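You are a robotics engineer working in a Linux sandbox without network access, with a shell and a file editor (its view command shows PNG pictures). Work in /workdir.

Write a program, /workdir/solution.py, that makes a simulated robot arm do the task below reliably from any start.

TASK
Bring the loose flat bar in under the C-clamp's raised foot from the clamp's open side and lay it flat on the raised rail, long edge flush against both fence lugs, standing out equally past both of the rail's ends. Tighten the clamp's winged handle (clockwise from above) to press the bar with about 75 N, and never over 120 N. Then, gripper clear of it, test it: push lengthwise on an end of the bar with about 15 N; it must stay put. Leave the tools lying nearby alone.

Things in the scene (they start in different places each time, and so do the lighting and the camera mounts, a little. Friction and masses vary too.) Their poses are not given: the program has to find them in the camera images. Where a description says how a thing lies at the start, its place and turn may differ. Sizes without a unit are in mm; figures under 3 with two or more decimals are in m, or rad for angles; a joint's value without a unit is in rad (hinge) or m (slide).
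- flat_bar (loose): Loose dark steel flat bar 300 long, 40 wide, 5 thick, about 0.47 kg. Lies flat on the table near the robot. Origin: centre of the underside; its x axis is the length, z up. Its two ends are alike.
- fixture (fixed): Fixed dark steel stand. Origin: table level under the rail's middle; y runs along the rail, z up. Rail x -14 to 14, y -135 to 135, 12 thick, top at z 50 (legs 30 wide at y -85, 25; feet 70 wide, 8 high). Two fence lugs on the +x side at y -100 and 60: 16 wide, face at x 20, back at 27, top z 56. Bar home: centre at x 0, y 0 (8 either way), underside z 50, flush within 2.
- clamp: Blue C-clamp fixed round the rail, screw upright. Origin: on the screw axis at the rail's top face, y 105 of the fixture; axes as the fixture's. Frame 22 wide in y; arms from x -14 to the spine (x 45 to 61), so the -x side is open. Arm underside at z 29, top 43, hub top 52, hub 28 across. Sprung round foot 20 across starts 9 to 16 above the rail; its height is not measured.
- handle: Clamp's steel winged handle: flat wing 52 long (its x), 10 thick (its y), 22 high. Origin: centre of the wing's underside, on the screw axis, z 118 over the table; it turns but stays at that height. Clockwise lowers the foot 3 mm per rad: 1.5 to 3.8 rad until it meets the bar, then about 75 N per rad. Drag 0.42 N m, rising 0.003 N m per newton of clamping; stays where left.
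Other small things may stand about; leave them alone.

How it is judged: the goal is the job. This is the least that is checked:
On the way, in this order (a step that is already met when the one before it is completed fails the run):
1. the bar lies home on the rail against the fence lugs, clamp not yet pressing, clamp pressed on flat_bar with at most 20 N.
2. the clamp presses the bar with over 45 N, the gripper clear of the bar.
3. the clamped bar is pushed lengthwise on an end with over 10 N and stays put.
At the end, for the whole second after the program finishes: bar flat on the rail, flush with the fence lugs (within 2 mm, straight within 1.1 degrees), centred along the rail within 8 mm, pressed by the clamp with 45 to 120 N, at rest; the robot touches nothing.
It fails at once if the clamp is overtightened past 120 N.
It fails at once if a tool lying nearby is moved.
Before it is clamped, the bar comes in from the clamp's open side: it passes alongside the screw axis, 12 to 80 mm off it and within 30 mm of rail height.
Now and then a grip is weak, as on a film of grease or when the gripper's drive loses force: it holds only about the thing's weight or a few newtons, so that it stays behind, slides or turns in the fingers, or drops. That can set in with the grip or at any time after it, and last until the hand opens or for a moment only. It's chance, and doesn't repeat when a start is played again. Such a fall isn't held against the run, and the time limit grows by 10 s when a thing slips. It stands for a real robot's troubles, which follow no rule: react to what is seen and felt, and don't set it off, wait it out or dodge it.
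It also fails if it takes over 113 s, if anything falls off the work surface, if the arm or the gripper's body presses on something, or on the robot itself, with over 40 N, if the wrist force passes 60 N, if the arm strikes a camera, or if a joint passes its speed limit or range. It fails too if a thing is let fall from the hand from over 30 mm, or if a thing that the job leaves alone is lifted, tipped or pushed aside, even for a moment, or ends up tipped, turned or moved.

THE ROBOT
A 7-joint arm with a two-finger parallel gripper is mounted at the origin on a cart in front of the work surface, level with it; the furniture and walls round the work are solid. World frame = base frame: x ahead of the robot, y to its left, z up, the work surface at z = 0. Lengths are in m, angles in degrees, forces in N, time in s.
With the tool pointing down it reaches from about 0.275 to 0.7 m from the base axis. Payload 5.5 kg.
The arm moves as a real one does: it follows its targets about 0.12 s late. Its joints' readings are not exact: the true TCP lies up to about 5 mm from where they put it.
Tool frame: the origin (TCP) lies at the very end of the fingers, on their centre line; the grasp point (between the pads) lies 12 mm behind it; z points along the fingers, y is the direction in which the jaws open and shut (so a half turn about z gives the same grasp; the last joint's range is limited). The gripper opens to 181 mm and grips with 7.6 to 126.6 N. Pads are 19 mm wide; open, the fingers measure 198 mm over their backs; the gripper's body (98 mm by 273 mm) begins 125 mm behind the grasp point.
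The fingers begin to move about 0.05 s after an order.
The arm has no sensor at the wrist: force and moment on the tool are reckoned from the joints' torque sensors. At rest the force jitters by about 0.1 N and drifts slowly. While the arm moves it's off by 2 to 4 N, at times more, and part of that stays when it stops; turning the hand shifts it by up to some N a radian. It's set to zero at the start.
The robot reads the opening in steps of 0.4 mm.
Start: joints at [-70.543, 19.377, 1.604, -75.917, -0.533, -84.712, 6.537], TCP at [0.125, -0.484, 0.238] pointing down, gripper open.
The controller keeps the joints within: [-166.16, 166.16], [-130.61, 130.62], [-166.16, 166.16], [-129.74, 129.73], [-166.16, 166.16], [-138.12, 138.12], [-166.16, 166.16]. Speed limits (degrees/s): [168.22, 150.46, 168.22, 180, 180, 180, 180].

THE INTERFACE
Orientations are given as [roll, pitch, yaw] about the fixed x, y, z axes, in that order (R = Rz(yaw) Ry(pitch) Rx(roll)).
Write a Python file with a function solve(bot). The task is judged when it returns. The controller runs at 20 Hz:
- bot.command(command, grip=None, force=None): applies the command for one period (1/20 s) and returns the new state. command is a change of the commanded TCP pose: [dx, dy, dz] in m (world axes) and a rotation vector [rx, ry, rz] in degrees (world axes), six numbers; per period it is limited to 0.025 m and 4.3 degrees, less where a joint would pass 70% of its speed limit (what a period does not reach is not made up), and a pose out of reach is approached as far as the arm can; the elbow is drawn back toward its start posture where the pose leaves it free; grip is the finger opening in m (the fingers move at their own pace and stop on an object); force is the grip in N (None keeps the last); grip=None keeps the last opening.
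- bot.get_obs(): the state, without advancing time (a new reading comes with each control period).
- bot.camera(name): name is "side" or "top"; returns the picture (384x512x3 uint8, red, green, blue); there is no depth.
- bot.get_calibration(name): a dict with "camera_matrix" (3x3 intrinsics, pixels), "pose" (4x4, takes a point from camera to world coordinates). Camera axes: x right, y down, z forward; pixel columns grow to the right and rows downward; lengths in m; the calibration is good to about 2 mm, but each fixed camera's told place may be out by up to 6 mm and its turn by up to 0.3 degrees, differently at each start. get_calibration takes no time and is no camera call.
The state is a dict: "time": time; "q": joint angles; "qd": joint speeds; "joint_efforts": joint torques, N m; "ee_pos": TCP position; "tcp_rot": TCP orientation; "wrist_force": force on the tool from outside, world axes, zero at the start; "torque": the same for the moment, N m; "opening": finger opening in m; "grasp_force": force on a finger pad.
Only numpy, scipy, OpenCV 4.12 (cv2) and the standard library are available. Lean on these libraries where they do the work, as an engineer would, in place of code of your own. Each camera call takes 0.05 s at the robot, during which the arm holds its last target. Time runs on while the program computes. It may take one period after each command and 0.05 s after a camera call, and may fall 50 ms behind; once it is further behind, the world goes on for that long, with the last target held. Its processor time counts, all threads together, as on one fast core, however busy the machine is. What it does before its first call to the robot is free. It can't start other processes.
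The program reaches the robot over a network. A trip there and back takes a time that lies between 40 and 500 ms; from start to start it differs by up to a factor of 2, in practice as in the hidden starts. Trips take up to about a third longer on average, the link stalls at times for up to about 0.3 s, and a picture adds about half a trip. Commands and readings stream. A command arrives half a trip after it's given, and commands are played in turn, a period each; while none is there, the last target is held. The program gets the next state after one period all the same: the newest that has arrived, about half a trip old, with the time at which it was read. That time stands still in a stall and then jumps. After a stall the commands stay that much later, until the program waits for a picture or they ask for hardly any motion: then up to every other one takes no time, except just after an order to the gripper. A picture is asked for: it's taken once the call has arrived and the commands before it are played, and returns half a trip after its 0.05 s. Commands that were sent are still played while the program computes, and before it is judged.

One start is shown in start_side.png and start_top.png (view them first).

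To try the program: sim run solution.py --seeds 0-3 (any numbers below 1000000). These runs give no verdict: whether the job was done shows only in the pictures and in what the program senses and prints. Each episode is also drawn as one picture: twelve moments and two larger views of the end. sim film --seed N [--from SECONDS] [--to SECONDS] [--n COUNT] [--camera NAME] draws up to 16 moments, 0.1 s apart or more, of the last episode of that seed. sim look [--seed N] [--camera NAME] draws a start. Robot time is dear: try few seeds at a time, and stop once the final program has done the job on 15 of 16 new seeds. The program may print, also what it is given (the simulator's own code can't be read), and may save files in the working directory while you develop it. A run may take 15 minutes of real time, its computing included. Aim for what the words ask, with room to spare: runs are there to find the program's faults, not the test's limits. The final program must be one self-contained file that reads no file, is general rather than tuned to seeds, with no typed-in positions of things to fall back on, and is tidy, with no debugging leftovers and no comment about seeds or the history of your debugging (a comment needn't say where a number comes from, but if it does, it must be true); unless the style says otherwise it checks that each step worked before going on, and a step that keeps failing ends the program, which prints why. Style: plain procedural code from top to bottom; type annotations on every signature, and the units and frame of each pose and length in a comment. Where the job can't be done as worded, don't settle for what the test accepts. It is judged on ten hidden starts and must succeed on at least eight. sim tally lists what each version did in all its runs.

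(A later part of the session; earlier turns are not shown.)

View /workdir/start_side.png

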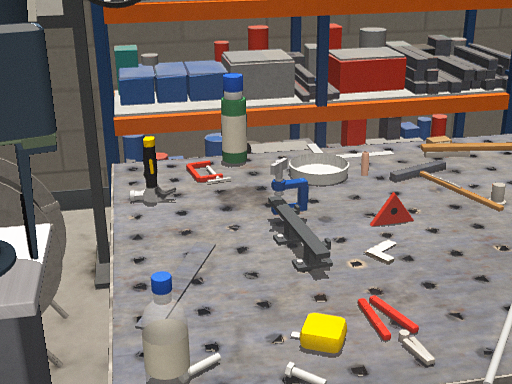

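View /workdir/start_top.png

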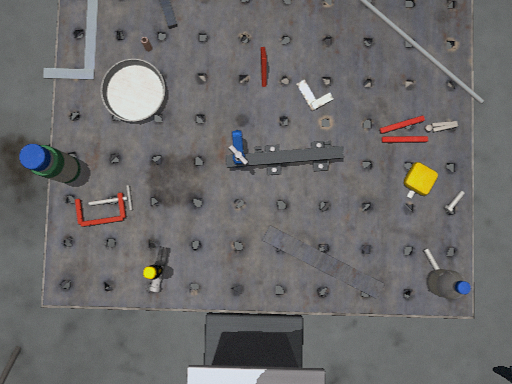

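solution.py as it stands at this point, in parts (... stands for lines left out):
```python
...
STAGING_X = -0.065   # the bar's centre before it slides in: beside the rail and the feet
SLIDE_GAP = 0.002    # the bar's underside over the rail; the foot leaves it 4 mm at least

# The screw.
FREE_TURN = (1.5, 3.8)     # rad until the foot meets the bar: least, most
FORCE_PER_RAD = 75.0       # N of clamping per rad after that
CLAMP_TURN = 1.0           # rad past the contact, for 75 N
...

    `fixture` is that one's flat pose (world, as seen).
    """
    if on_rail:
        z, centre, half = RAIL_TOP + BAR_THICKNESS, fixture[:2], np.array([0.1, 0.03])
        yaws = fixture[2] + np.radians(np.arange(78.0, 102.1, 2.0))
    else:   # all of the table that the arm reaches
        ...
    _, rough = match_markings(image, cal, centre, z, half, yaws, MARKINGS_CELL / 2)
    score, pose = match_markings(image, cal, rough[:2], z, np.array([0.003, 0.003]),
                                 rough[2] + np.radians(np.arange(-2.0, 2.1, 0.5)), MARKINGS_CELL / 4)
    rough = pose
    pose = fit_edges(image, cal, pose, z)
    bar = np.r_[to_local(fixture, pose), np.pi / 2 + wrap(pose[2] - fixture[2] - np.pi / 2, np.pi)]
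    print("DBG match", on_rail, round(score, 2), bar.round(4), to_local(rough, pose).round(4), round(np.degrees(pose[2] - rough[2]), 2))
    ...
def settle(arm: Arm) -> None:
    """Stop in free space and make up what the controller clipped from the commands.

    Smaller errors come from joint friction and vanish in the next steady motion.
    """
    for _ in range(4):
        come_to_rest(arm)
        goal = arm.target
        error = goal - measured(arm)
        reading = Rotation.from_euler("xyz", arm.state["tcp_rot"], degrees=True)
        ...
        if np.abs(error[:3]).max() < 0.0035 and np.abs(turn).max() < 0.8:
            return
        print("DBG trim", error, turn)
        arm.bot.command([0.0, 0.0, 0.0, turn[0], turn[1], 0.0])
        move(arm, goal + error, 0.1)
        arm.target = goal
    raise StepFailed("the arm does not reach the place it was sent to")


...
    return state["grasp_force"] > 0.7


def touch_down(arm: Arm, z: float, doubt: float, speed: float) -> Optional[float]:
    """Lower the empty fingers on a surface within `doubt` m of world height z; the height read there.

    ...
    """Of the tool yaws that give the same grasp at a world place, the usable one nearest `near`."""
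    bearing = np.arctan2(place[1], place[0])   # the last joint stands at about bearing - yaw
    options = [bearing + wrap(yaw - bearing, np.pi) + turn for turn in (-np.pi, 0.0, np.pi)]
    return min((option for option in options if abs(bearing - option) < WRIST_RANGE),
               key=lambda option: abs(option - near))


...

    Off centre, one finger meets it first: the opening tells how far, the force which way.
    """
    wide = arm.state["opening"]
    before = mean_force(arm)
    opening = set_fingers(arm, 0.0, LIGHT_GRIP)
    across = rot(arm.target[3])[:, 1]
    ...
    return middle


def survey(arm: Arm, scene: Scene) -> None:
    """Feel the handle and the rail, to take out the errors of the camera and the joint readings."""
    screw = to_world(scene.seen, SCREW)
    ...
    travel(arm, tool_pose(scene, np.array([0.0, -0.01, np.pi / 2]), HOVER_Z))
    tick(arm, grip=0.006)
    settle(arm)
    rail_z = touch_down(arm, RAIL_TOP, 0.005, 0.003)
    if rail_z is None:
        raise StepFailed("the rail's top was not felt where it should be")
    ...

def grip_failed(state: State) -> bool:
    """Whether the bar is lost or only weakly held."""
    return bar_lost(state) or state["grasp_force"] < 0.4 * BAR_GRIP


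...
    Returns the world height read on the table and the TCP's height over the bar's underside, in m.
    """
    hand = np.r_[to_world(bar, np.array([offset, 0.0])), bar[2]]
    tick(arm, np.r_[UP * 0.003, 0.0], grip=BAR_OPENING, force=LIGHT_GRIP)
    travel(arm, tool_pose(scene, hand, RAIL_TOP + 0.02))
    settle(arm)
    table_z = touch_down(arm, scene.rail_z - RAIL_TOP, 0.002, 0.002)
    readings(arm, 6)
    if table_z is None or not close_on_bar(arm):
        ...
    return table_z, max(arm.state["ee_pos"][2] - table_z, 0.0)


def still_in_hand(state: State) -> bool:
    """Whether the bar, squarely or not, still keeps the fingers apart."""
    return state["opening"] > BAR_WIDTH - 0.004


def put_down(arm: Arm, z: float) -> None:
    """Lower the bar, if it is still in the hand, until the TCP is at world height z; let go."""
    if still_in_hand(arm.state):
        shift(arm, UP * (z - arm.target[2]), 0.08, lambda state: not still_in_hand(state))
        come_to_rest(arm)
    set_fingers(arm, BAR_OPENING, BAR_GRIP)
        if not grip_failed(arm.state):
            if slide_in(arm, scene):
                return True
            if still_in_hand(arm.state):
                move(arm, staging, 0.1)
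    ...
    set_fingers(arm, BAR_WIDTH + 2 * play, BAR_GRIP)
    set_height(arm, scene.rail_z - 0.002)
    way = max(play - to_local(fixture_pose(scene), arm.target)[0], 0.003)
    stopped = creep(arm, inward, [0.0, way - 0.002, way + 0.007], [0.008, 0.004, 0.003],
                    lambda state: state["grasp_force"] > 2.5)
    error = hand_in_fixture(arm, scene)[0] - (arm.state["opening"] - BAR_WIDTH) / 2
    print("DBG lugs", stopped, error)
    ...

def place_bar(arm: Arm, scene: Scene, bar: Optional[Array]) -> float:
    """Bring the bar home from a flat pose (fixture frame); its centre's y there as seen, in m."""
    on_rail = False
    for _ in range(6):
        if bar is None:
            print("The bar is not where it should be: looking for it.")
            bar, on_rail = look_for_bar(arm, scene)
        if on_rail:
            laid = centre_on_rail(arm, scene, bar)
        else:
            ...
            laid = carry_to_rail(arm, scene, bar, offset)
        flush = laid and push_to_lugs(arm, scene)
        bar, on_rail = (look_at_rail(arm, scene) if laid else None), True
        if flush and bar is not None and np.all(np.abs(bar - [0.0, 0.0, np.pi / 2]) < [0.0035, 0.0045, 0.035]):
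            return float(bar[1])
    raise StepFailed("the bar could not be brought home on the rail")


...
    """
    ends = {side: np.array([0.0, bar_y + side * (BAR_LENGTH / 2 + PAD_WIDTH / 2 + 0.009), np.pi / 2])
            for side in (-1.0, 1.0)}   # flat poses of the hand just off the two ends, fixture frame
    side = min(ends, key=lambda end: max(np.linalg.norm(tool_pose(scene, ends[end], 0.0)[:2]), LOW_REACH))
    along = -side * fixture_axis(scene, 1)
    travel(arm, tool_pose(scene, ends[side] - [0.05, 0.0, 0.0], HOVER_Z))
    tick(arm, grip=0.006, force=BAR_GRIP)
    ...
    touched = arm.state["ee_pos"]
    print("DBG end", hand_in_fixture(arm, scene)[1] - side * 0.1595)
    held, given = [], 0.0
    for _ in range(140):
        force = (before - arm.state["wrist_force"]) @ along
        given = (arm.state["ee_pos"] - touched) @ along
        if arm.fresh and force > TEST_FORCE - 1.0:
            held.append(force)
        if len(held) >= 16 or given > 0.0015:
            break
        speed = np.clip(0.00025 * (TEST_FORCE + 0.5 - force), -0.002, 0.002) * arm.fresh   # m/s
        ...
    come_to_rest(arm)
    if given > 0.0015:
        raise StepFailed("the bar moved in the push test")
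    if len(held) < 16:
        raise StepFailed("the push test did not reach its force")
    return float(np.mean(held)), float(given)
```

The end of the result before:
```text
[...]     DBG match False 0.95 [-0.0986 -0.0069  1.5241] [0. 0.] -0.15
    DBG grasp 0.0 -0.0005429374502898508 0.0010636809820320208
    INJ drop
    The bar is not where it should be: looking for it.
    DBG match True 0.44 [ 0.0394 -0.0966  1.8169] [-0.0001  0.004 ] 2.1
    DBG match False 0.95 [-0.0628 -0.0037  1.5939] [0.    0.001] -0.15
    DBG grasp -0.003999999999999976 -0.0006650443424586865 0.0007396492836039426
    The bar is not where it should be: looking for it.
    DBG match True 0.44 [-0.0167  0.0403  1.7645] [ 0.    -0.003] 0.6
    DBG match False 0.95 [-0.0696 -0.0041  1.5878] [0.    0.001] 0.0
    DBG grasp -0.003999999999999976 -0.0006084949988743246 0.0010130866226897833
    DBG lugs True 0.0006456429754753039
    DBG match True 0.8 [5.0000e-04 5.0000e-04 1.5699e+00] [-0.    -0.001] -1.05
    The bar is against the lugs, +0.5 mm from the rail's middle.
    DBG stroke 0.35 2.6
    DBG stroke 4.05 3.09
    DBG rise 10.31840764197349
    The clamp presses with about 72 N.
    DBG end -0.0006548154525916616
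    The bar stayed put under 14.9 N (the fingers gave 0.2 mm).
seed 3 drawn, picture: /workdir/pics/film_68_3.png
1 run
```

```bash
cd /workdir; python3 dev/plot.py data/log22782.pkl 20 76; python3 - <<'E'
import pickle,numpy as np
np.set_printoptions(precision=2,suppress=True,linewidth=220)
for k in (99770,80332):
  L=pickle.load(open(f'/workdir/data/log{k}.pkl','rb'))
  i=next(i for i,l in enumerate(L) if l[0]=='carry_to_rail' and l[2]['grasp_force']>.7 and l[2]['ee_pos'][2]<.005)
  for g,T,o in L[i-8:i+16]: print(f"{o['time']:.2f} {T[2]*1e3:.2f} {o['ee_pos'][2]*1e3:.2f}",o['wrist_force'],o['joint_efforts'][[1,3]])
E
```

View /tmp/p.png

```text
25.04 -0.71 0.40 [-0.46 -0.16  1.44] [-23.22   7.41]
25.09 -0.81 0.26 [-0.54  0.05  1.11] [-23.33   8.74]
25.14 -0.91 0.14 [-0.47  0.32  0.83] [-23.38  10.08]
25.18 -1.01 0.06 [-0.49  0.13  0.91] [-23.39  10.95]
25.23 -1.11 -0.07 [-0.52  0.04  0.82] [-23.41  12.56]
25.29 -1.21 -0.21 [-0.28 -0.06  0.61] [-23.47  14.17]
25.34 -1.31 -0.33 [-0.38 -0.13  0.68] [-23.44  15.77]
25.39 -1.41 -0.45 [-0.42 -0.11  0.79] [-23.43  17.32]
25.43 -1.51 -0.53 [-0.63  0.24  3.53] [-23.43  18.7 ]
25.48 0.27 -0.59 [-1.19  1.36 12.69] [-20.89  19.84]
25.52 0.27 -0.62 [-1.3   1.79 15.12] [-18.38  20.06]
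25.59 0.27 -0.62 [-1.52  1.91 17.28] [-16.32  20.31]
25.64 0.27 -0.64 [-1.95  2.34 21.57] [-15.25  20.52]
25.69 0.27 -0.67 [-2.4   3.02 26.47] [-13.72  20.78]
25.74 0.27 -0.70 [-2.9   3.3  30.32] [-12.05  21.01]
25.80 0.27 -0.73 [-3.38  3.79 34.67] [-10.21  21.24]
25.84 0.27 -0.72 [-2.26  3.87 34.36] [-19.14  23.62]
25.89 0.27 -0.70 [-0.4   3.63 29.51] [-30.82  27.02]
25.94 0.27 -0.69 [ 1.22  2.82 24.7 ] [-32.42  28.64]
25.99 0.27 -0.67 [ 2.68  2.07 20.57] [-31.78  29.58]
26.04 0.27 -0.64 [ 3.83  1.33 17.14] [-30.71  30.33]
26.09 0.27 -0.62 [ 5.08  0.64 13.84] [-29.63  30.89]
26.13 0.27 -0.62 [ 6.07 -0.03 11.22] [-28.79  31.34]
26.18 0.27 -0.60 [ 7.23 -0.56  8.67] [-27.75  31.8 ]
24.87 -0.48 0.53 [0.99 0.03 2.65] [-26.39  13.19]
24.93 -0.58 0.35 [0.92 0.17 2.69] [-26.44  15.9 ]
24.98 -0.68 0.21 [0.97 0.22 2.82] [-26.45  18.31]
25.02 -0.78 0.06 [0.84 0.32 2.58] [-26.47  20.86]
25.06 -0.88 -0.04 [0.8  0.47 2.53] [-26.5   22.66]
25.12 -0.98 -0.23 [0.79 0.36 2.6 ] [-26.49  26.33]
25.18 -1.08 -0.36 [1.04 0.42 2.85] [-26.47  29.18]
25.23 -1.18 -0.49 [1.15 0.7  3.55] [-26.49  32.18]
25.27 -1.28 -0.58 [ 0.73  1.82 15.2 ] [-24.02  34.81]
25.31 0.22 -0.59 [ 0.61  2.09 17.7 ] [-21.57  35.19]
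25.38 0.22 -0.59 [ 0.49  2.12 18.98] [-18.68  35.97]
25.40 0.22 -0.62 [ 0.45  2.25 20.55] [-18.16  36.25]
25.48 0.22 -0.63 [-1.95  2.47 23.87] [-16.5  34.3]
25.52 0.22 -0.64 [-3.58  2.94 26.69] [-17.21  34.69]
25.57 0.22 -0.69 [-4.17  3.61 31.68] [-16.24  33.99]
25.62 0.22 -0.69 [-5.55  3.88 34.7 ] [-14.69  33.66]
25.68 0.22 -0.72 [-5.9   4.06 37.05] [-13.45  33.38]
25.72 0.22 -0.70 [-6.78  4.   36.02] [-19.89  34.5 ]
25.77 0.22 -0.64 [-7.21  3.13 24.09] [-28.25  37.58]
25.82 0.22 -0.59 [-5.63  2.44 17.04] [-28.37  38.97]
25.88 0.22 -0.57 [-4.56  1.76 10.69] [-27.12  39.8 ]
25.93 0.22 -0.53 [0.44 0.5  2.58] [-25.64  40.12]
25.98 0.22 -0.38 [0.78 0.47 2.34] [-24.03  39.91]
26.01 0.22 -0.22 [0.56 0.41 2.25] [-22.89  39.36]
```

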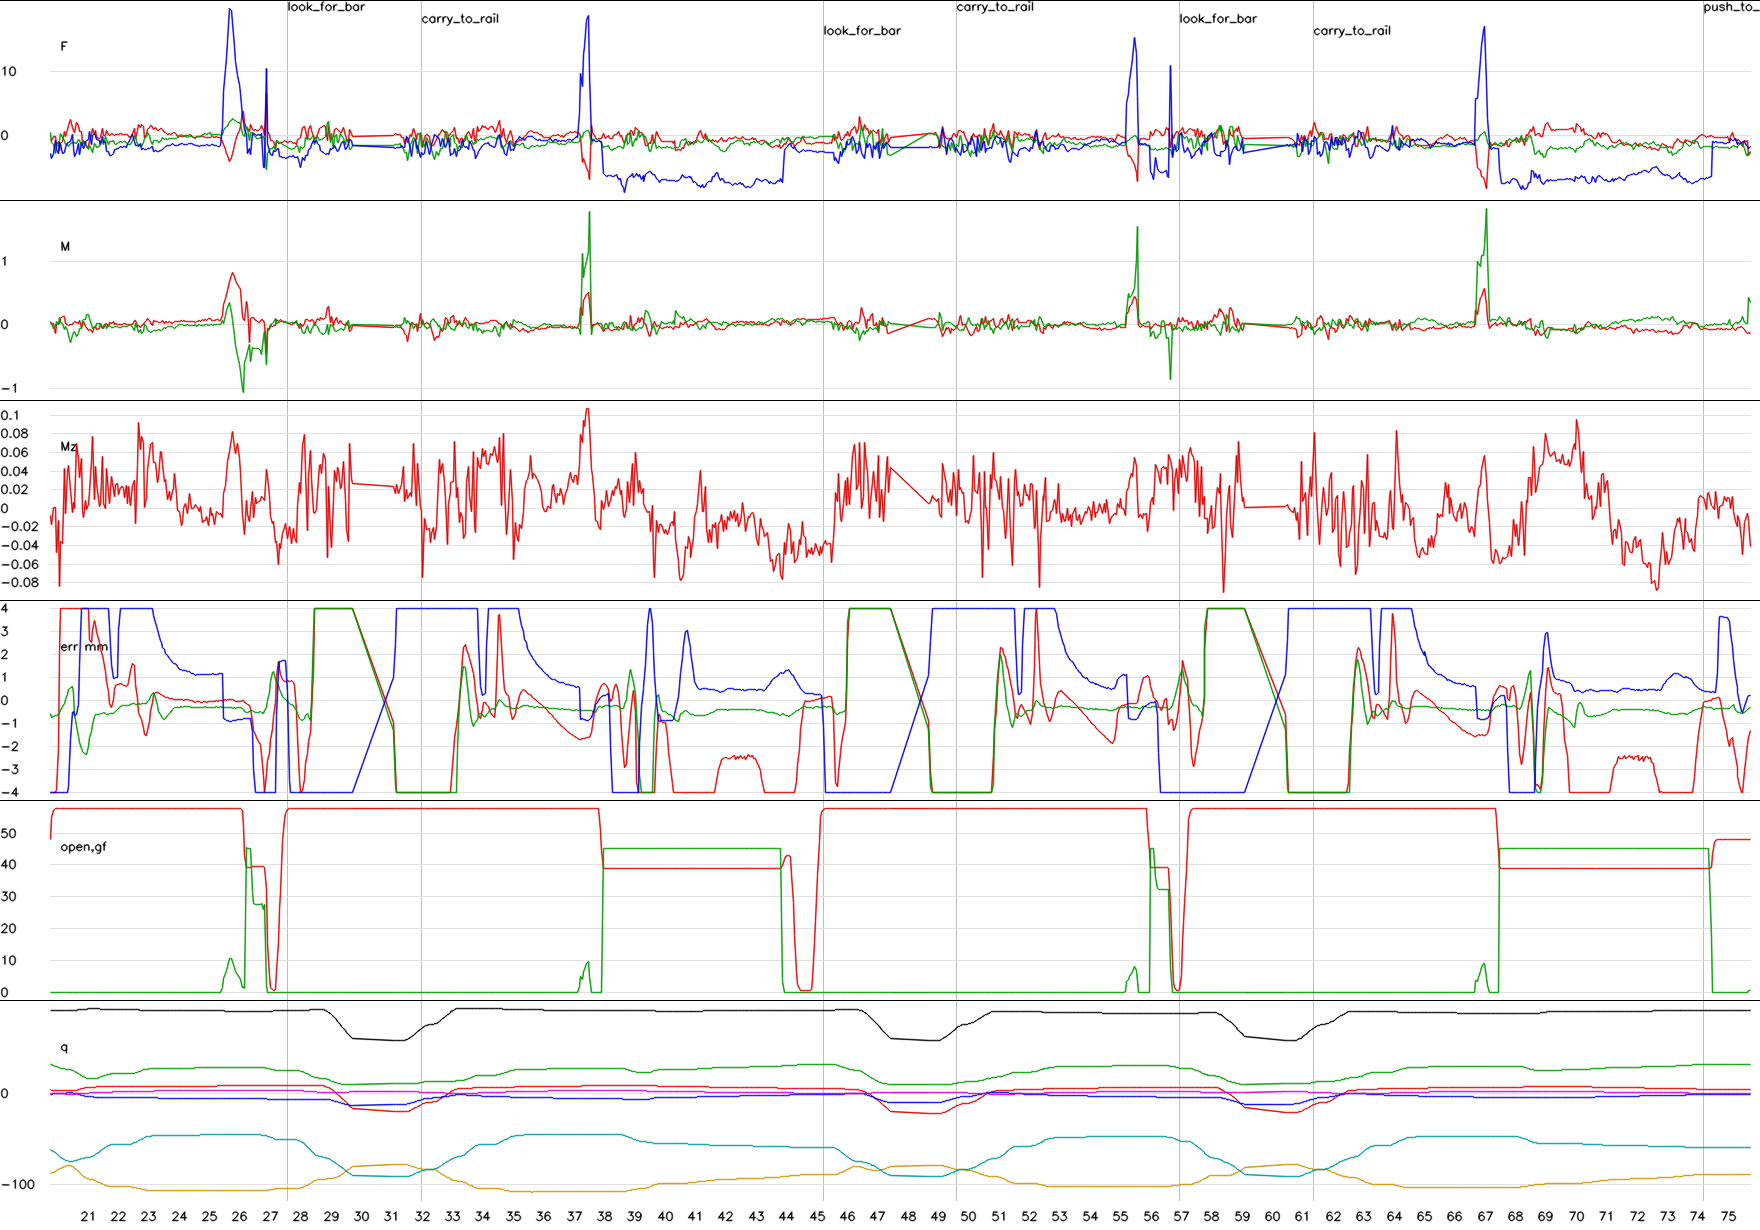

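```bash
cd /workdir; python3 - <<'E'
import re
s=open('solution.py').read()
def cut(a,b,new):
    global s
    i=s.index(a);j=s.index(b,i);s=s[:i]+new+s[j:]
def rep(a,b,n=1):
    global s
    assert s.count(a)==n,(a,s.count(a));s=s.replace(a,b)
s=''.join(l for l in s.splitlines(True) if 'DBG' not in l)
rep("    rough = pose\n","")
rep("0.4 * BAR_GRIP","0.85 * BAR_GRIP")
rep("scene.rail_z - RAIL_TOP, 0.002, 0.002)","scene.rail_z - RAIL_TOP, 0.0015, 0.0014)")
rep("RAIL_TOP, 0.005, 0.003)","RAIL_TOP, 0.005, 0.0025)")
rep("len(held) >= 16","len(held) >= 22");rep("len(held) < 16","len(held) < 22");rep("range(140)","range(180)")
rep('''    for _ in range(4):
        come_to_rest(arm)
''','''    for attempt in range(5):
        come_to_rest(arm)
''')
rep('''        arm.bot.command([0.0, 0.0, 0.0, turn[0], turn[1], 0.0])
        move(arm, goal + error, 0.1)
        arm.target = goal
''','''        if attempt > 0:
            arm.bot.command([0.0, 0.0, 0.0, turn[0], turn[1], 0.0])
            move(arm, goal + error, 0.1)
            arm.target = goal
''')
rep("Smaller errors come from joint friction and vanish in the next steady motion.","Small or passing errors come from joint friction and are left: the next steady motion ends them.")
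cut('''    wide = arm.state["opening"]
    before''',"def survey(",'''    wide, across = arm.state["opening"], rot(arm.target[3])[:, 1]
    for _ in range(3):
        before = mean_force(arm)
        set_fingers(arm, 0.0, LIGHT_GRIP)
        push = (mean_force(arm) - before)[:2] @ across
        opening, place = arm.state["opening"], measured(arm)[:2]
        set_fingers(arm, wide, LIGHT_GRIP)
        off_centre = max(opening - width, 0.0) / 2
        if width - 0.003 < opening < wide - 0.003 and (off_centre < 0.0007 or abs(push) > 3.0):
            return place + across * np.sign(push) * off_centre
    raise StepFailed("the handle was not felt between the fingers")


''')
cut('''    on_rail = False
    for _ in range(6):''','''        if on_rail:
            laid''','''    on_rail = flush = False
    for _ in range(9):
        if bar is None:
            print("The bar is not where it should be: looking for it.")
            bar, on_rail = look_for_bar(arm, scene)
        if on_rail and flush and np.all(np.abs(bar - [0.0, 0.0, np.pi / 2]) < HOME_TOLERANCE):
            return float(bar[1])
''')
cut("        if flush and bar is not None","    raise StepFailed(\"the bar could not be brought","")
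rep("\n# The screw.","HOME_TOLERANCE = np.array([0.0035, 0.0045, 0.035])   # of the bar's flat pose as seen on the rail\n\n# The screw.")
rep('''    return min((option for option in options if abs(bearing - option) < WRIST_RANGE),
               key=lambda option: abs(option - near))''','''    return min((abs(option - near), option) for option in options if abs(bearing - option) < WRIST_RANGE)[1]''')
rep("lambda state: not still_in_hand(state))","bar_dropped)")
rep('''def still_in_hand(state: State) -> bool:
    """Whether the bar, squarely or not, still keeps the fingers apart."""
    return state["opening"] > BAR_WIDTH - 0.004''','''def bar_dropped(state: State) -> bool:
    """Whether the bar no longer keeps the fingers apart."""
    return state["opening"] < BAR_WIDTH - 0.004''')
rep("if still_in_hand(arm.state):","if not bar_dropped(arm.state):",2)
rep('''[0.008, 0.004, 0.003],
                    lambda state: state["grasp_force"] > 2.5)''','''[0.008, 0.004, 0.003], finger_blocked)''')
rep("def touch_down(",'''def finger_blocked(state: State) -> bool:
    """Whether a finger pushes harder than it takes to slide the loose bar."""
    return state["grasp_force"] > 2.5


def touch_down(''')
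rep('''    side = min(ends, key=lambda end: max(np.linalg.norm(tool_pose(scene, ends[end], 0.0)[:2]), LOW_REACH))
''','''    reach = {side: np.linalg.norm(tool_pose(scene, end, 0.0)[:2]) for side, end in ends.items()}
    side = -1.0 if reach[-1.0] < max(LOW_REACH, reach[1.0]) else 1.0   # away from the clamp if in reach
''')
rep("    tick(arm, np.r_[UP * 0.003, 0.0], grip=BAR_OPENING, force=LIGHT_GRIP)\n","    tick(arm, np.r_[UP * 0.003, 0.0], grip=BAR_OPENING, force=LIGHT_GRIP)   # lift off before opening\n")
open('solution.py','w').write(s)
E
cat solution.py; awk 'length>115' solution.py
```

```text
"""Lay a flat bar on a rail under a C-clamp, tighten the clamp and push-test the bar.

Units are m, rad, N, N m and s unless a name or comment says otherwise. Frames:
  world    the robot's base: x ahead, y left, z up from the table.
  fixture  on the table under the rail's middle: y along the rail, +x toward the fence lugs.
A flat pose is [x, y, yaw]. A tool pose is [x, y, z, yaw] of the TCP in the world with the
fingers pointing down; the jaws close across the yaw direction.
"""
from dataclasses import dataclass
from typing import Any, Callable, Optional

import cv2
import numpy as np
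from scipy import ndimage, optimize
from scipy.spatial.transform import Rotation

Array = np.ndarray
State = dict[str, Any]
Watch = Callable[[State], bool]

# The bar's own sizes (m).
BAR_LENGTH, BAR_WIDTH, BAR_THICKNESS = 0.300, 0.040, 0.005
BAR_HALF = np.array([BAR_LENGTH, BAR_WIDTH]) / 2
# The bar has nearly the table's colour, so it is known by the scale and rust on its top face:
# their hue from bluish (0) to reddish (9), averaged over top-camera pictures of it.
MARKINGS_CELL = 0.004
MARKINGS = np.array([[int(digit) for digit in row] for row in (
    "3444443311233133389521012677510132322344544423322333541244444444210233455",
    "3344543322233122587422112469710132232444544422222344541244444444210233555",
    "2345543322222122885332123359710232223444544422222355542244445444210123555",
    "3444433332221122864332234349621233222345543422122355442244455444211123555",
    "5543332343332212554443235435542123233445543311113455442344455434211124555",
    "6433332343442212454543233346543112234445544311113555432344454444211114655",
    "6422242343453221344653233334664211134345544310113555322344444762100125655",
    "5422343343553211344653123223675421024335654311114555321344554542111125645",
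)], dtype=np.float32)

# Fixture, clamp and handle (m, fixture frame).
RAIL_TOP = 0.050
SCREW = np.array([0.0, 0.105])
CLAMP_TOP = 0.093
WING_LENGTH, WING_THICKNESS, WING_TOP = 0.052, 0.010, 0.140
BOLTS = np.array([[x, y, 0.012] for x in (-0.025, 0.025) for y in (-0.085, 0.025)])
CLAMP_ARM = np.array([[x, SCREW[1], CLAMP_TOP] for x in (0.030, 0.040, 0.050, 0.056)])
# Outlines seen from above, as [x, y, half size in x, half size in y].
FIXTURE_OUTLINE = np.array([
    [0.000, 0.000, 0.014, 0.135],    # rail
    [0.000, -0.085, 0.035, 0.016],   # foot
    [0.000, 0.025, 0.035, 0.016],    # foot
    [0.020, -0.100, 0.007, 0.008],   # lug
    [0.020, 0.060, 0.007, 0.008],    # lug
    [0.025, 0.105, 0.040, 0.014],    # clamp
])
STAGING_X = -0.065   # the bar's centre before it slides in: beside the rail and the feet
SLIDE_GAP = 0.002    # the bar's underside over the rail; the foot leaves it 4 mm at least
HOME_TOLERANCE = np.array([0.0035, 0.0045, 0.035])   # of the bar's flat pose as seen on the rail

# The screw.
FREE_TURN = (1.5, 3.8)     # rad until the foot meets the bar: least, most
FORCE_PER_RAD = 75.0       # N of clamping per rad after that
CLAMP_TURN = 1.0           # rad past the contact, for 75 N
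PAD_FORCE_PER_RAD = 11.8   # N: 0.003 N m per N of clamping, borne by pad edges 19 mm apart
TEST_FORCE = 15.0          # N

# The robot (lengths in m, tool frame).
PERIOD = 0.05
PAD_WIDTH, FINGER_THICKNESS = 0.019, 0.0085
BODY_HALF = np.array([0.049, 0.1365])
WRIST_RANGE = np.radians(152.0)   # the part of the last joint's range that is used
LIGHT_GRIP, BAR_GRIP, WING_GRIP = 7.6, 45.0, 100.0   # N
BAR_OPENING, WING_OPENING = 0.058, 0.075            # jaws open round the bar, round the wing
WING_SLOT = 0.0112                # jaws while they turn the wing: a little wider than it
CARRY_OFFSET = 0.015              # the bar is carried only if gripped this near its middle
HOVER_Z = WING_TOP + 0.017        # world height at which the fingertips clear the handle
LOW_REACH = 0.745                 # from the base axis, with the fingertips at rail height
UP = np.array([0.0, 0.0, 1.0])    # world


class StepFailed(Exception):
    """A step did not work and cannot be put right."""


@dataclass
class Arm:
    """The link to the robot and what is known of it."""
    bot: Any
    state: State          # the newest reading
    target: Array         # tool pose last commanded
    fresh: bool = True    # False while the link stalls and the reading is the one before


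@dataclass
class Scene:
    """Where the fixture is, for the camera and for the arm."""
    seen: Array       # flat pose of the fixture, world as the top camera has it
    offset: Array     # [x, y] in m, added to a seen place to give the arm's reading there
    rail_z: float     # m, the TCP height that the arm reads on the rail's top
    wing_yaw: float   # rad, world, before the handle is turned


# ---------------------------------------------------------------- geometry

def rot(yaw: float) -> Array:
    """The 2x2 matrix of a turn about z."""
    return np.array([[np.cos(yaw), -np.sin(yaw)], [np.sin(yaw), np.cos(yaw)]])


def wrap(angle: float, period: float = 2 * np.pi) -> float:
    """The equivalent angle nearest to zero."""
    return (angle + period / 2) % period - period / 2


def fixture_pose(scene: Scene) -> Array:
    """Flat pose of the fixture in the world as the arm reads it."""
    return scene.seen + np.r_[scene.offset, 0.0]


def to_world(frame: Array, point: Array) -> Array:
    """World [x, y] of a point given in the frame that has this flat pose."""
    return frame[:2] + np.asarray(point) @ rot(frame[2]).T


def to_local(frame: Array, point: Array) -> Array:
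    """[x, y], in the frame that has this flat pose, of a point given in the world."""
    return (np.asarray(point)[..., :2] - frame[:2]) @ rot(frame[2])


def fixture_axis(scene: Scene, axis: int) -> Array:
    """The fixture's x (0) or y (1) axis as a unit vector in the world."""
    return np.r_[rot(scene.seen[2])[:, axis], 0.0]


def footprint(pose: Array, half: Array) -> Array:
    """Points [x, y] covering a rectangle of these half sizes (m), in the frame of its flat pose."""
    x, y = (np.linspace(-size, size, int(size / 0.002) + 2) for size in half)
    return to_world(pose, np.stack(np.meshgrid(x, y), axis=-1).reshape(-1, 2))


def fixture_gap(points: Array) -> float:
    """Least distance in m, seen from above, from points [x, y] (fixture frame) to the fixture."""
    outside = np.abs(points[:, None] - FIXTURE_OUTLINE[:, :2]) - FIXTURE_OUTLINE[:, 2:]
    return float(np.linalg.norm(np.maximum(outside, 0.0), axis=2).min())


def grasp_offset(bar: Array) -> Optional[float]:
    """The place nearest the bar's middle (m along its x) where the hand has room to grip it.

    `bar` is its flat pose on the table, in the fixture frame. The fingers must miss the fixture,
    and the gripper's body, which comes as low as the handle's top, must miss the wing.
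    """
    fingers = np.array([PAD_WIDTH / 2, BAR_OPENING / 2 + FINGER_THICKNESS])
    for offset in sorted(np.linspace(-0.148, 0.148, 75), key=abs):
        hand = np.r_[to_world(bar, np.array([offset, 0.0])), bar[2]]
        body_gap = np.linalg.norm(np.maximum(np.abs(to_local(hand, SCREW)) - BODY_HALF, 0.0))
        if body_gap > WING_LENGTH / 2 + 0.005 and fixture_gap(footprint(hand, fingers)) > 0.003:
            return float(offset)
    return None


def way_is_clear(bar: Array) -> bool:
    """Whether the bar can go straight from a flat pose (fixture frame) to the staging pose."""
    staging = np.array([STAGING_X, 0.0, bar[2] + wrap(np.pi / 2 - bar[2], np.pi)])
    return all(fixture_gap(footprint(pose, BAR_HALF)) > 0.006 for pose in np.linspace(bar, staging, 12))


# ---------------------------------------------------------------- vision

def project(cal: dict, points: Array) -> Array:
    """Pixels [column, row] of world points [x, y, z]."""
    inverse = np.linalg.inv(cal["pose"])
    rays = (points @ inverse[:3, :3].T + inverse[:3, 3]) @ np.asarray(cal["camera_matrix"]).T
    return rays[..., :2] / rays[..., 2:]


def plane_to_pixels(cal: dict, frame: Array, z: float) -> Array:
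    """Homography from [x, y] in a frame (flat pose, world) at world height z to pixels."""
    plane = np.zeros((4, 3))
    plane[:2, :2] = rot(frame[2])
    plane[:, 2] = frame[0], frame[1], z, 1.0
    return np.asarray(cal["camera_matrix"]) @ np.linalg.inv(cal["pose"])[:3] @ plane


def rectify(image: Array, cal: dict, frame: Array, z: float, half: Array, cell: float) -> Array:
    """Plan view at height z centred on a frame: columns along its x, half size and cell in m."""
    nx, ny = np.round(np.asarray(half) / cell).astype(int)
    grid = np.array([[cell, 0, -nx * cell], [0, cell, -ny * cell], [0, 0, 1]])
    return cv2.warpPerspective(image, plane_to_pixels(cal, frame, z) @ grid, (2 * nx + 1, 2 * ny + 1),
                               flags=cv2.INTER_LINEAR | cv2.WARP_INVERSE_MAP,
                               borderMode=cv2.BORDER_REPLICATE)


def peak(scores: Array, cell: float) -> tuple[float, Array]:
    """The best score of a map, and its place [x, y] in m from the map's middle."""
    _, best, _, place = cv2.minMaxLoc(scores)
    return best, (np.array(place) - (np.array(scores.shape[::-1]) - 1) / 2) * cell


def sample_model(image: Array, cal: dict, poses: Array, points: Array, order: int) -> Array:
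    """Image values at model points [x, y, z], one row for each flat pose (world) of the model."""
    cos, sin = np.cos(poses[:, 2:]), np.sin(poses[:, 2:])
    world = np.stack(np.broadcast_arrays(poses[:, :1] + cos * points[:, 0] - sin * points[:, 1],
                                         poses[:, 1:2] + sin * points[:, 0] + cos * points[:, 1],
                                         points[:, 2]), axis=-1)
    pixels = project(cal, world)
    return ndimage.map_coordinates(image, [pixels[..., 1], pixels[..., 0]], order=order,
                                   prefilter=False, mode="nearest")


def find_fixture(image: Array, cal: dict) -> Optional[Array]:
    """Flat pose (world, as seen) of the fixture, from the blue clamp and the four bright bolts."""
    grey = np.log(image.mean(axis=2) + 5)
    spots = cv2.GaussianBlur(grey, (0, 0), 1.0) - cv2.GaussianBlur(grey, (0, 0), 3.0)
    blue = ((image[..., 2] - image[..., 0]) / (image.sum(axis=2) + 30) > 0.2).astype(np.uint8)
    blueness = cv2.GaussianBlur(blue.astype(np.float32), (0, 0), 1.0)
    joined = cv2.morphologyEx(blue, cv2.MORPH_CLOSE, np.ones((7, 7), np.uint8))
    _, _, stats, centres = cv2.connectedComponentsWithStats(joined)
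    # Every yaw, with the blue blob's middle anywhere on the clamp's arm (m, fixture frame).
    yaw, x, y = (grid.ravel() for grid in np.meshgrid(
        np.radians(np.arange(-180.0, 180.0, 2.0)), np.arange(0.016, 0.047, 0.003),
        SCREW[1] + np.arange(-0.006, 0.007, 0.003)))
    best, rough = 0.15, None
    for area, centre in zip(stats[:, cv2.CC_STAT_AREA], centres):
        if not 50 < area < 700:
            continue
        blob = np.linalg.solve(plane_to_pixels(cal, np.zeros(3), CLAMP_TOP), np.r_[centre, 1.0])
        poses = np.stack([blob[0] / blob[2] - np.cos(yaw) * x + np.sin(yaw) * y,
                          blob[1] / blob[2] - np.sin(yaw) * x - np.cos(yaw) * y, yaw], axis=1)
        scores = (np.clip(sample_model(spots, cal, poses, BOLTS, 1), -0.1, 0.3).mean(axis=1)
                  * sample_model(blueness, cal, poses, CLAMP_ARM, 1).mean(axis=1))
        if scores.max() > best:
            best, rough = scores.max(), poses[scores.argmax()]
    if rough is None:
        return None

    def cost(pose: Array) -> float:
        return -sample_model(spots, cal, pose[None], BOLTS, 3).mean()

    simplex = rough + np.vstack([np.zeros(3), np.diag([0.0015, 0.0015, 0.015])])
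    return optimize.minimize(cost, rough, method="Nelder-Mead",
                             options={"initial_simplex": simplex, "xatol": 5e-5}).x


def find_wing(image: Array, cal: dict, fixture: Array) -> Optional[float]:
    """Yaw (world) of the handle's bright wing, given the fixture's flat pose as seen."""
    white = np.log(image.min(axis=2) + 5)
    shape = np.zeros((23, 57), np.float32)   # 1 mm cells
    shape[7:16, 2:55] = 1.0
    yaws = np.radians(np.arange(0.0, 180.0, 1.5))
    scores = [cv2.matchTemplate(
        rectify(white, cal, np.r_[to_world(fixture, SCREW), yaw], WING_TOP, np.array([0.032, 0.015]), 0.001),
        shape, cv2.TM_CCOEFF_NORMED).max() for yaw in yaws]
    if max(scores) < 0.5:
        return None
    return float(yaws[ndimage.gaussian_filter1d(scores, 1.5, mode="wrap").argmax()])


def fit_edges(image: Array, cal: dict, rough: Array, z: float) -> Array:
    """Refine the bar's flat pose (world, as seen) sideways and in yaw on its two long edges."""
    grey = np.log(image.mean(axis=2) + 5)
    width = round(BAR_WIDTH / 0.001)
    best, pose = -np.inf, rough
    for turn in np.radians(np.arange(-2.4, 2.5, 0.15)):
        frame = rough + [0.0, 0.0, turn]
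        plan = cv2.blur(rectify(grey, cal, frame, z, BAR_HALF + [-0.004, 0.006], 0.001), (31, 1))
        before, middle, after = plan[:-4], plan[2:-2], plan[4:]
        strength = np.maximum(before + after - 2 * middle, 0) + 0.5 * np.abs(after - before)   # dark line or step
        edge = np.minimum(strength, 0.12).mean(axis=1, keepdims=True)
        score, place = peak(edge[:-width] + edge[width:], 0.001)
        if score > best:
            best, pose = score, np.r_[to_world(frame, place), frame[2]]
    return pose


def match_markings(image: Array, cal: dict, centre: Array, z: float, half: Array, yaws: Array,
                   cell: float) -> tuple[float, Array]:
    """Score (1 at best) and flat pose (world, as seen) of the best match to the bar's markings.

    It is sought either way round and either way up, at world height z and the world `yaws`,
    within `half` m along and across the bar of `centre` (world, as seen), on a grid of `cell` m.
    """
    hue = np.log((image[..., 0] + 5) / (image[..., 2] + 5))
    plain = cv2.erode((np.abs(hue - np.median(hue)) < 0.5).astype(np.float32), np.ones((3, 3)))
    pattern = cv2.resize(MARKINGS, None, fx=MARKINGS_CELL / cell, fy=MARKINGS_CELL / cell)
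    run = (round(0.05 / cell) | 1, 1)
    best, pose = -np.inf, np.zeros(3)
    for yaw in yaws:
        frame = np.r_[centre, yaw]
        plan, weight = (rectify(layer, cal, frame, z, BAR_HALF + half, cell) for layer in (hue, plain))
        # Only the quick changes along the bar count, and no strongly coloured things.
        plan = (plan - cv2.blur(plan * weight, run) / (cv2.blur(weight, run) + 1e-3)) * weight
        plan = cv2.GaussianBlur(plan, (0, 0), 0.0015 / cell)
        for way_round in (pattern, *(cv2.flip(pattern, axis) for axis in (-1, 0, 1))):
            score, place = peak(cv2.matchTemplate(plan, way_round, cv2.TM_CCOEFF_NORMED), cell)
            if score > best:
                best, pose = score, np.r_[to_world(frame, place), yaw]
    return best, pose


def find_bar(image: Array, cal: dict, fixture: Array, on_rail: bool) -> Optional[Array]:
    """The bar's flat pose (fixture frame, yaw near a quarter turn) on the rail or on the table.
< truncated lines 301-612 >
...e["opening"] < BAR_WIDTH - 0.004


def put_down(arm: Arm, z: float) -> None:
    """Lower the bar, if it is still in the hand, until the TCP is at world height z; let go."""
    if not bar_dropped(arm.state):
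        shift(arm, UP * (z - arm.target[2]), 0.08, bar_dropped)
        come_to_rest(arm)
    set_fingers(arm, BAR_OPENING, BAR_GRIP)


def drag_clear(arm: Arm, scene: Scene, bar: Array, offset: float) -> Optional[Array]:
    """Slide the bar away from the fixture until it can be gripped in the middle.

    Takes and returns its flat pose in the fixture frame; None if the grip failed.
    """
    for pull in np.arange(0.02, 0.2, 0.01):
        room = grasp_offset(bar - [pull - 0.01, 0.0, 0.0])
        if room is not None and abs(room) <= CARRY_OFFSET:
            break
    if grasp_on_table(arm, scene, bar, offset) is None:
        return None
    low = arm.target[2] + 0.002
    shift(arm, UP * 0.004)
    held = shift(arm, -pull * fixture_axis(scene, 0), 0.08, grip_failed)
    put_down(arm, low)
    return bar - [pull, 0.0, 0.0] if held else None


def slide_in(arm: Arm, scene: Scene) -> bool:
    """From the staging pose, slide the held bar under the foot and down on to the rail.

    It ends just short of the lugs. False if it is blocked or lost before the rail can carry it.
    """
    inward = fixture_axis(scene, 0)
    before = mean_force(arm)

    def trouble(state: State) -> bool:
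        return bar_lost(state) or (before - state["wrist_force"]) @ inward > 8.0

    # Marks for the bar's centre in x of the fixture: slow where its edge passes the rail's and the foot's.
    marks = np.array([STAGING_X, -0.055, -0.040, -0.036, -0.027, -0.022]) - STAGING_X
    if creep(arm, inward, list(marks), [0.012, 0.025, 0.020, 0.007, 0.007, 0.02], trouble):
        return False
    sloping = 0.018 * inward - (SLIDE_GAP - 0.0003) * UP
    creep(arm, sloping / 0.018, [0.0, 0.012, 0.018], [0.02, 0.02, 0.008], bar_lost)
    readings(arm, 6)
    return hand_in_fixture(arm, scene)[0] > -0.011 and not bar_lost(arm.state)


def carry_to_rail(arm: Arm, scene: Scene, bar: Array, offset: float) -> bool:
    """Take the bar from the table (flat pose, fixture frame) and lay it on the rail.

    False if it slipped or was blocked on the way; the hand is then open and the bar not placed.
    """
    heights = grasp_on_table(arm, scene, bar, offset)
    if heights is None:
        return False
    table_z, grip_height = heights
    pull = next((pull for pull in np.arange(0.0, 0.2, 0.01) if way_is_clear(bar - [pull, 0.0, 0.0])), 0.0)
    staging = tool_pose(scene, np.array([STAGING_X, offset, np.pi / 2]), scene.rail_z + grip_height + SLIDE_GAP)
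    staging[3] = arm.target[3] + np.pi / 2 - bar[2]
    # Straight up over the things on the table, unless part of the bar lies under the rail.
    lift = staging[2] - arm.target[2] if fixture_gap(footprint(bar, BAR_HALF)) > 0.004 else 0.012
    if (shift(arm, UP * lift, 0.1, grip_failed)
            and shift(arm, -pull * fixture_axis(scene, 0), 0.15, grip_failed)
            and move(arm, staging, 0.2, grip_failed)):
        settle(arm)
        if not grip_failed(arm.state):
            if slide_in(arm, scene):
                return True
            if not bar_dropped(arm.state):
                move(arm, staging, 0.1)
    put_down(arm, table_z + grip_height + 0.0035)
    return False


def push_to_lugs(arm: Arm, scene: Scene) -> bool:
    """With the fingers round the bar on the rail, let go and push it to the lugs with one finger.

    It is pushed between the lugs, so it squares itself. True if it stops where the lugs are.
    """
    inward = fixture_axis(scene, 0)
    play = 0.004   # m from each finger to the bar
    set_fingers(arm, BAR_WIDTH + 2 * play, BAR_GRIP)
    set_height(arm, scene.rail_z - 0.002)
    way = max(play - to_local(fixture_pose(scene), arm.target)[0], 0.003)
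    stopped = creep(arm, inward, [0.0, way - 0.002, way + 0.007], [0.008, 0.004, 0.003], finger_blocked)
    error = hand_in_fixture(arm, scene)[0] - (arm.state["opening"] - BAR_WIDTH) / 2
    tick(arm, np.r_[-play * inward, 0.0], grip=BAR_OPENING)
    readings(arm, 3)
    return stopped and abs(error) < 0.003


def centre_on_rail(arm: Arm, scene: Scene, bar: Array) -> bool:
    """Grip the bar where it lies on the rail (flat pose, fixture frame) and slide it to the middle."""
    grip_y = float(np.clip(bar[1], -0.06, 0.025))   # between the lugs
    grip_x = bar[0] + (grip_y - bar[1]) / np.tan(bar[2])
    tick(arm, grip=BAR_OPENING, force=LIGHT_GRIP)
    travel(arm, tool_pose(scene, np.array([min(grip_x, -0.002), grip_y, bar[2]]), RAIL_TOP + 0.02))
    settle(arm)
    shift(arm, UP * (scene.rail_z - 0.001 - arm.target[2]), 0.08)
    come_to_rest(arm)
    if not close_on_bar(arm):
        return False
    goal = tool_pose(scene, np.array([-0.004, grip_y - bar[1], np.pi / 2]), arm.target[2] + 0.0005)
    move(arm, goal, 0.03, grip_failed)
    come_to_rest(arm)
    return True


def place_bar(arm: Arm, scene: Scene, bar: Optional[Array]) -> float:
    """Bring the bar home from a flat pose (fixture frame); its centre's y there as seen, in m."""
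    on_rail = flush = False
    for _ in range(9):
        if bar is None:
            print("The bar is not where it should be: looking for it.")
            bar, on_rail = look_for_bar(arm, scene)
        if on_rail and flush and np.all(np.abs(bar - [0.0, 0.0, np.pi / 2]) < HOME_TOLERANCE):
            return float(bar[1])
        if on_rail:
            laid = centre_on_rail(arm, scene, bar)
        else:
            offset = grasp_offset(bar)
            if offset is None:
                raise StepFailed("the bar lies where the hand has no room to grip it")
            if abs(offset) > CARRY_OFFSET:
                bar = drag_clear(arm, scene, bar, offset)
                continue
            laid = carry_to_rail(arm, scene, bar, offset)
        flush = laid and push_to_lugs(arm, scene)
        bar, on_rail = (look_at_rail(arm, scene) if laid else None), True
    raise StepFailed("the bar could not be brought home on the rail")


# ---------------------------------------------------------------- tightening the clamp

def yaw_terms(arm: Arm) -> Array:
    """The terms in the tool's yaw that the force reading's own error follows."""
    yaw = measured(arm)[3]
    return np.array([1.0, np.cos(yaw), np.sin(yaw)])


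def turn_freely(arm: Arm, goal: Array, idle: list[Array]) -> Array:
    """Turn the open hand round the wing to a tool pose, and learn the force reading's error.

    Readings of [force, `yaw_terms`] are added to `idle`. Returns the terms' weights (3x3, N).
    """
    def note(state: State) -> bool:
        if arm.fresh and not fingers_touch(state):
            idle.append(np.r_[state["wrist_force"], yaw_terms(arm)])
        return False

    move(arm, goal, stop=note)
    settle(arm)
    rows = np.array(idle)
    return np.linalg.lstsq(rows[:, 3:], rows[:, :3], rcond=None)[0]


def contact_turn(drags: list[Array]) -> float:
    """The handle's turn (rad) at which the foot met the bar, from readings of [turn, pad force in N].

    The force is level up to the contact and then climbs at a known rate. Its changes are fitted,
    so a jump, as from a change of friction, counts little. Until it climbs, the answer lies
    beyond the latest reading.
    """
    turns, forces = np.reshape(drags, (-1, 2)).T
    contacts = np.arange(FREE_TURN[0] - 0.2, FREE_TURN[1] + 0.1, 0.01)
    expected = PAD_FORCE_PER_RAD * np.clip(turns[1:] - contacts[:, None], 0.0, np.diff(turns))
    costs = np.abs(np.clip(np.diff(forces), 0.0, PAD_FORCE_PER_RAD * np.diff(turns)) - expected).sum(axis=1)
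    return float(np.median(contacts[costs < costs.min() + 0.3]))


def wing_lag(opening: float) -> float:
    """The angle (rad) by which the wing lags the jaws when it has pried them to this opening (m)."""
    reach = np.hypot(opening, PAD_WIDTH)
    return max(float(np.arccos(WING_THICKNESS / reach) - np.arctan2(PAD_WIDTH, opening)), 0.0)


def turn_stroke(arm: Arm, turned: float, end_yaw: float, weights: Array, drags: list[Array]) -> float:
    """Turn the wing clockwise until it is tight, the tool is at `end_yaw` or the jaws give way.

    The jaws stand a little wider than the wing, so the pad force is the drag's doing alone and
    measures it far better than the wrist does. The hand yields to side loads and lets go at the
    end. `turned` is the handle's turn so far (rad); the new one is returned, and `drags` grows.
    """
    origin = arm.target[3] + turned   # the jaws' turn is this less the tool's yaw
    play = wing_lag(WING_SLOT)
    start, centre = turned, arm.target[:3]
    speed, ending = 0.0, 0
    while ending < 6 or (ending < 40 and arm.state["opening"] < WING_OPENING - 0.01):
        left = arm.target[3] - max(origin - contact_turn(drags) - CLAMP_TURN - play, end_yaw)
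        if ending == 0 and wing_lag(arm.state["opening"]) > play + 0.12:
            print("The wing slipped in the fingers.")
            left = 0.0
        if ending or left < 0.01:
            ending += 1
            tick(arm, grip=WING_OPENING if ending == 4 else None)
        elif arm.fresh:
            felt = bool(drags) and drags[-1][0] > max(start, turned - 0.2)   # the drag is being read
            speed = min(speed + 0.2, 0.8 if felt else 0.3, 0.3 + 1.2 * left)   # rad/s
            load = arm.state["wrist_force"] - yaw_terms(arm) @ weights
            give = np.clip(load * [1.5e-4, 1.5e-4, 0.7e-4], -0.003, 0.003) * PERIOD   # gains in m/s per N
            give = np.clip(arm.target[:3] + give, centre - 0.004, centre + 0.004) - arm.target[:3]
            tick(arm, np.r_[give, -speed * PERIOD])
        else:
            tick(arm)
        lag, pad = wing_lag(arm.state["opening"]), arm.state["grasp_force"]
        turned = max(turned, origin - measured(arm)[3] - lag)
        if pad > 12.0 and lag < play + 0.06 and turned > max(start, drags[-1][0] if drags else 0.0) + 0.07:
            drags.append(np.array([turned, pad]))
    return turned


def tighten(arm: Arm, scene: Scene) -> float:
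    """Turn the handle to CLAMP_TURN past the foot's contact; the clamping force reckoned, in N."""
    screw = to_world(fixture_pose(scene), SCREW)
    bearing = np.arctan2(screw[1], screw[0])
    first_yaw, last_yaw = bearing + WRIST_RANGE + 0.14, bearing - WRIST_RANGE   # the wrist's clockwise run
    tick(arm, grip=WING_OPENING, force=WING_GRIP)
    travel(arm, np.r_[screw, HOVER_Z, last_yaw])
    settle(arm)
    grip_place = np.r_[screw, WING_TOP - 0.016 + scene.rail_z - RAIL_TOP]   # world
    set_height(arm, grip_place[2])
    idle, drags, turned = [], [], 0.0
    for _ in range(7):
        yaw, end_yaw = first_yaw - (first_yaw - (scene.wing_yaw - turned)) % np.pi, last_yaw
        if yaw - np.pi - last_yaw > FREE_TURN[1] + CLAMP_TURN + 0.2 - turned:
            yaw -= np.pi   # the nearer grasp leaves travel enough
        elif turned + yaw - (first_yaw - np.pi - 0.15) < FREE_TURN[0] - 0.1 and yaw - last_yaw < 4.0:
            end_yaw = first_yaw - np.pi - 0.15   # a short stroke now, so that one stroke spans the contact
        weights = turn_freely(arm, np.r_[grip_place, yaw], idle)
        if set_fingers(arm, WING_SLOT, WING_GRIP) < WING_SLOT + 0.003:
            turned = turn_stroke(arm, turned, end_yaw, weights, drags)
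        if set_fingers(arm, WING_OPENING, WING_GRIP) < WING_LENGTH + 0.01:
            raise StepFailed("the fingers do not let go of the handle")
        contact = contact_turn(drags)
        if turned - contact > CLAMP_TURN - 0.12:
            turns, forces = np.reshape(drags, (-1, 2)).T
            if not drags or forces[-1] - np.median(forces[turns < max(contact, turns[0] + 0.1)]) < 4.0:
                raise StepFailed("the handle's drag did not rise: the foot is not pressing on the bar")
            return FORCE_PER_RAD * (turned - contact)
    raise StepFailed("the handle could not be turned far enough")


# ---------------------------------------------------------------- testing the hold

def push_test(arm: Arm, scene: Scene, bar_y: float) -> tuple[float, float]:
    """Push on the end of the bar whose centre is at `bar_y` (m, fixture frame).

    Returns the force held (N) and how far the fingers gave way under it (m).
    """
    ends = {side: np.array([0.0, bar_y + side * (BAR_LENGTH / 2 + PAD_WIDTH / 2 + 0.009), np.pi / 2])
            for side in (-1.0, 1.0)}   # flat poses of the hand just off the two ends, fixture frame
    reach = {side: np.linalg.norm(tool_pose(scene, end, 0.0)[:2]) for side, end in ends.items()}
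    side = -1.0 if reach[-1.0] < max(LOW_REACH, reach[1.0]) else 1.0   # away from the clamp if in reach
    along = -side * fixture_axis(scene, 1)
    travel(arm, tool_pose(scene, ends[side] - [0.05, 0.0, 0.0], HOVER_Z))
    tick(arm, grip=0.006, force=BAR_GRIP)
    set_height(arm, RAIL_TOP + 0.025)
    move(arm, tool_pose(scene, ends[side], RAIL_TOP + 0.018), 0.1)
    settle(arm)
    shift(arm, UP * (scene.rail_z - 0.0015 - arm.target[2]), 0.05)
    come_to_rest(arm)
    before = mean_force(arm, 3)
    if not creep(arm, along, [0.0, 0.004, 0.007, 0.018], [0.008, 0.006, 0.0025, 0.0025], fingers_touch):
        raise StepFailed("the bar's end was not felt, or it gave way at a touch")
    touched = arm.state["ee_pos"]
    held, given = [], 0.0
    for _ in range(180):
        force = (before - arm.state["wrist_force"]) @ along
        given = (arm.state["ee_pos"] - touched) @ along
        if arm.fresh and force > TEST_FORCE - 1.0:
            held.append(force)
        if len(held) >= 22 or given > 0.0015:
            break
        speed = np.clip(0.00025 * (TEST_FORCE + 0.5 - force), -0.002, 0.002) * arm.fresh   # m/s
        tick(arm, np.r_[along * speed * PERIOD, 0.0])
    shift(arm, -0.012 * along, 0.05)
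    set_height(arm, RAIL_TOP + 0.03)
    come_to_rest(arm)
    if given > 0.0015:
        raise StepFailed("the bar moved in the push test")
    if len(held) < 22:
        raise StepFailed("the push test did not reach its force")
    return float(np.mean(held)), float(given)


def solve(bot: Any) -> None:
    """Do the job, or stop at the step that fails and say why."""
    cv2.setNumThreads(1)
    state = bot.get_obs()
    arm = Arm(bot, state, np.r_[state["ee_pos"], np.radians(state["tcp_rot"][2])])
    try:
        scene, bar = first_look(arm)
        survey(arm, scene)
        bar_y = place_bar(arm, scene, bar)
        print(f"The bar is against the lugs, {1000 * bar_y:+.1f} mm from the rail's middle.")
        print(f"The clamp presses with about {tighten(arm, scene):.0f} N.")
        force, given = push_test(arm, scene, bar_y)
        print(f"The bar stayed put under {force:.1f} N (the fingers gave {1000 * given:.1f} mm).")
    except StepFailed as reason:
        print(f"Stopped: {reason}.")
    touched = creep(arm, -UP, [0.0, 0.005, band - 0.027, band - 0.005, band - 0.003, band, band + 2 * doubt + 0.002],
```

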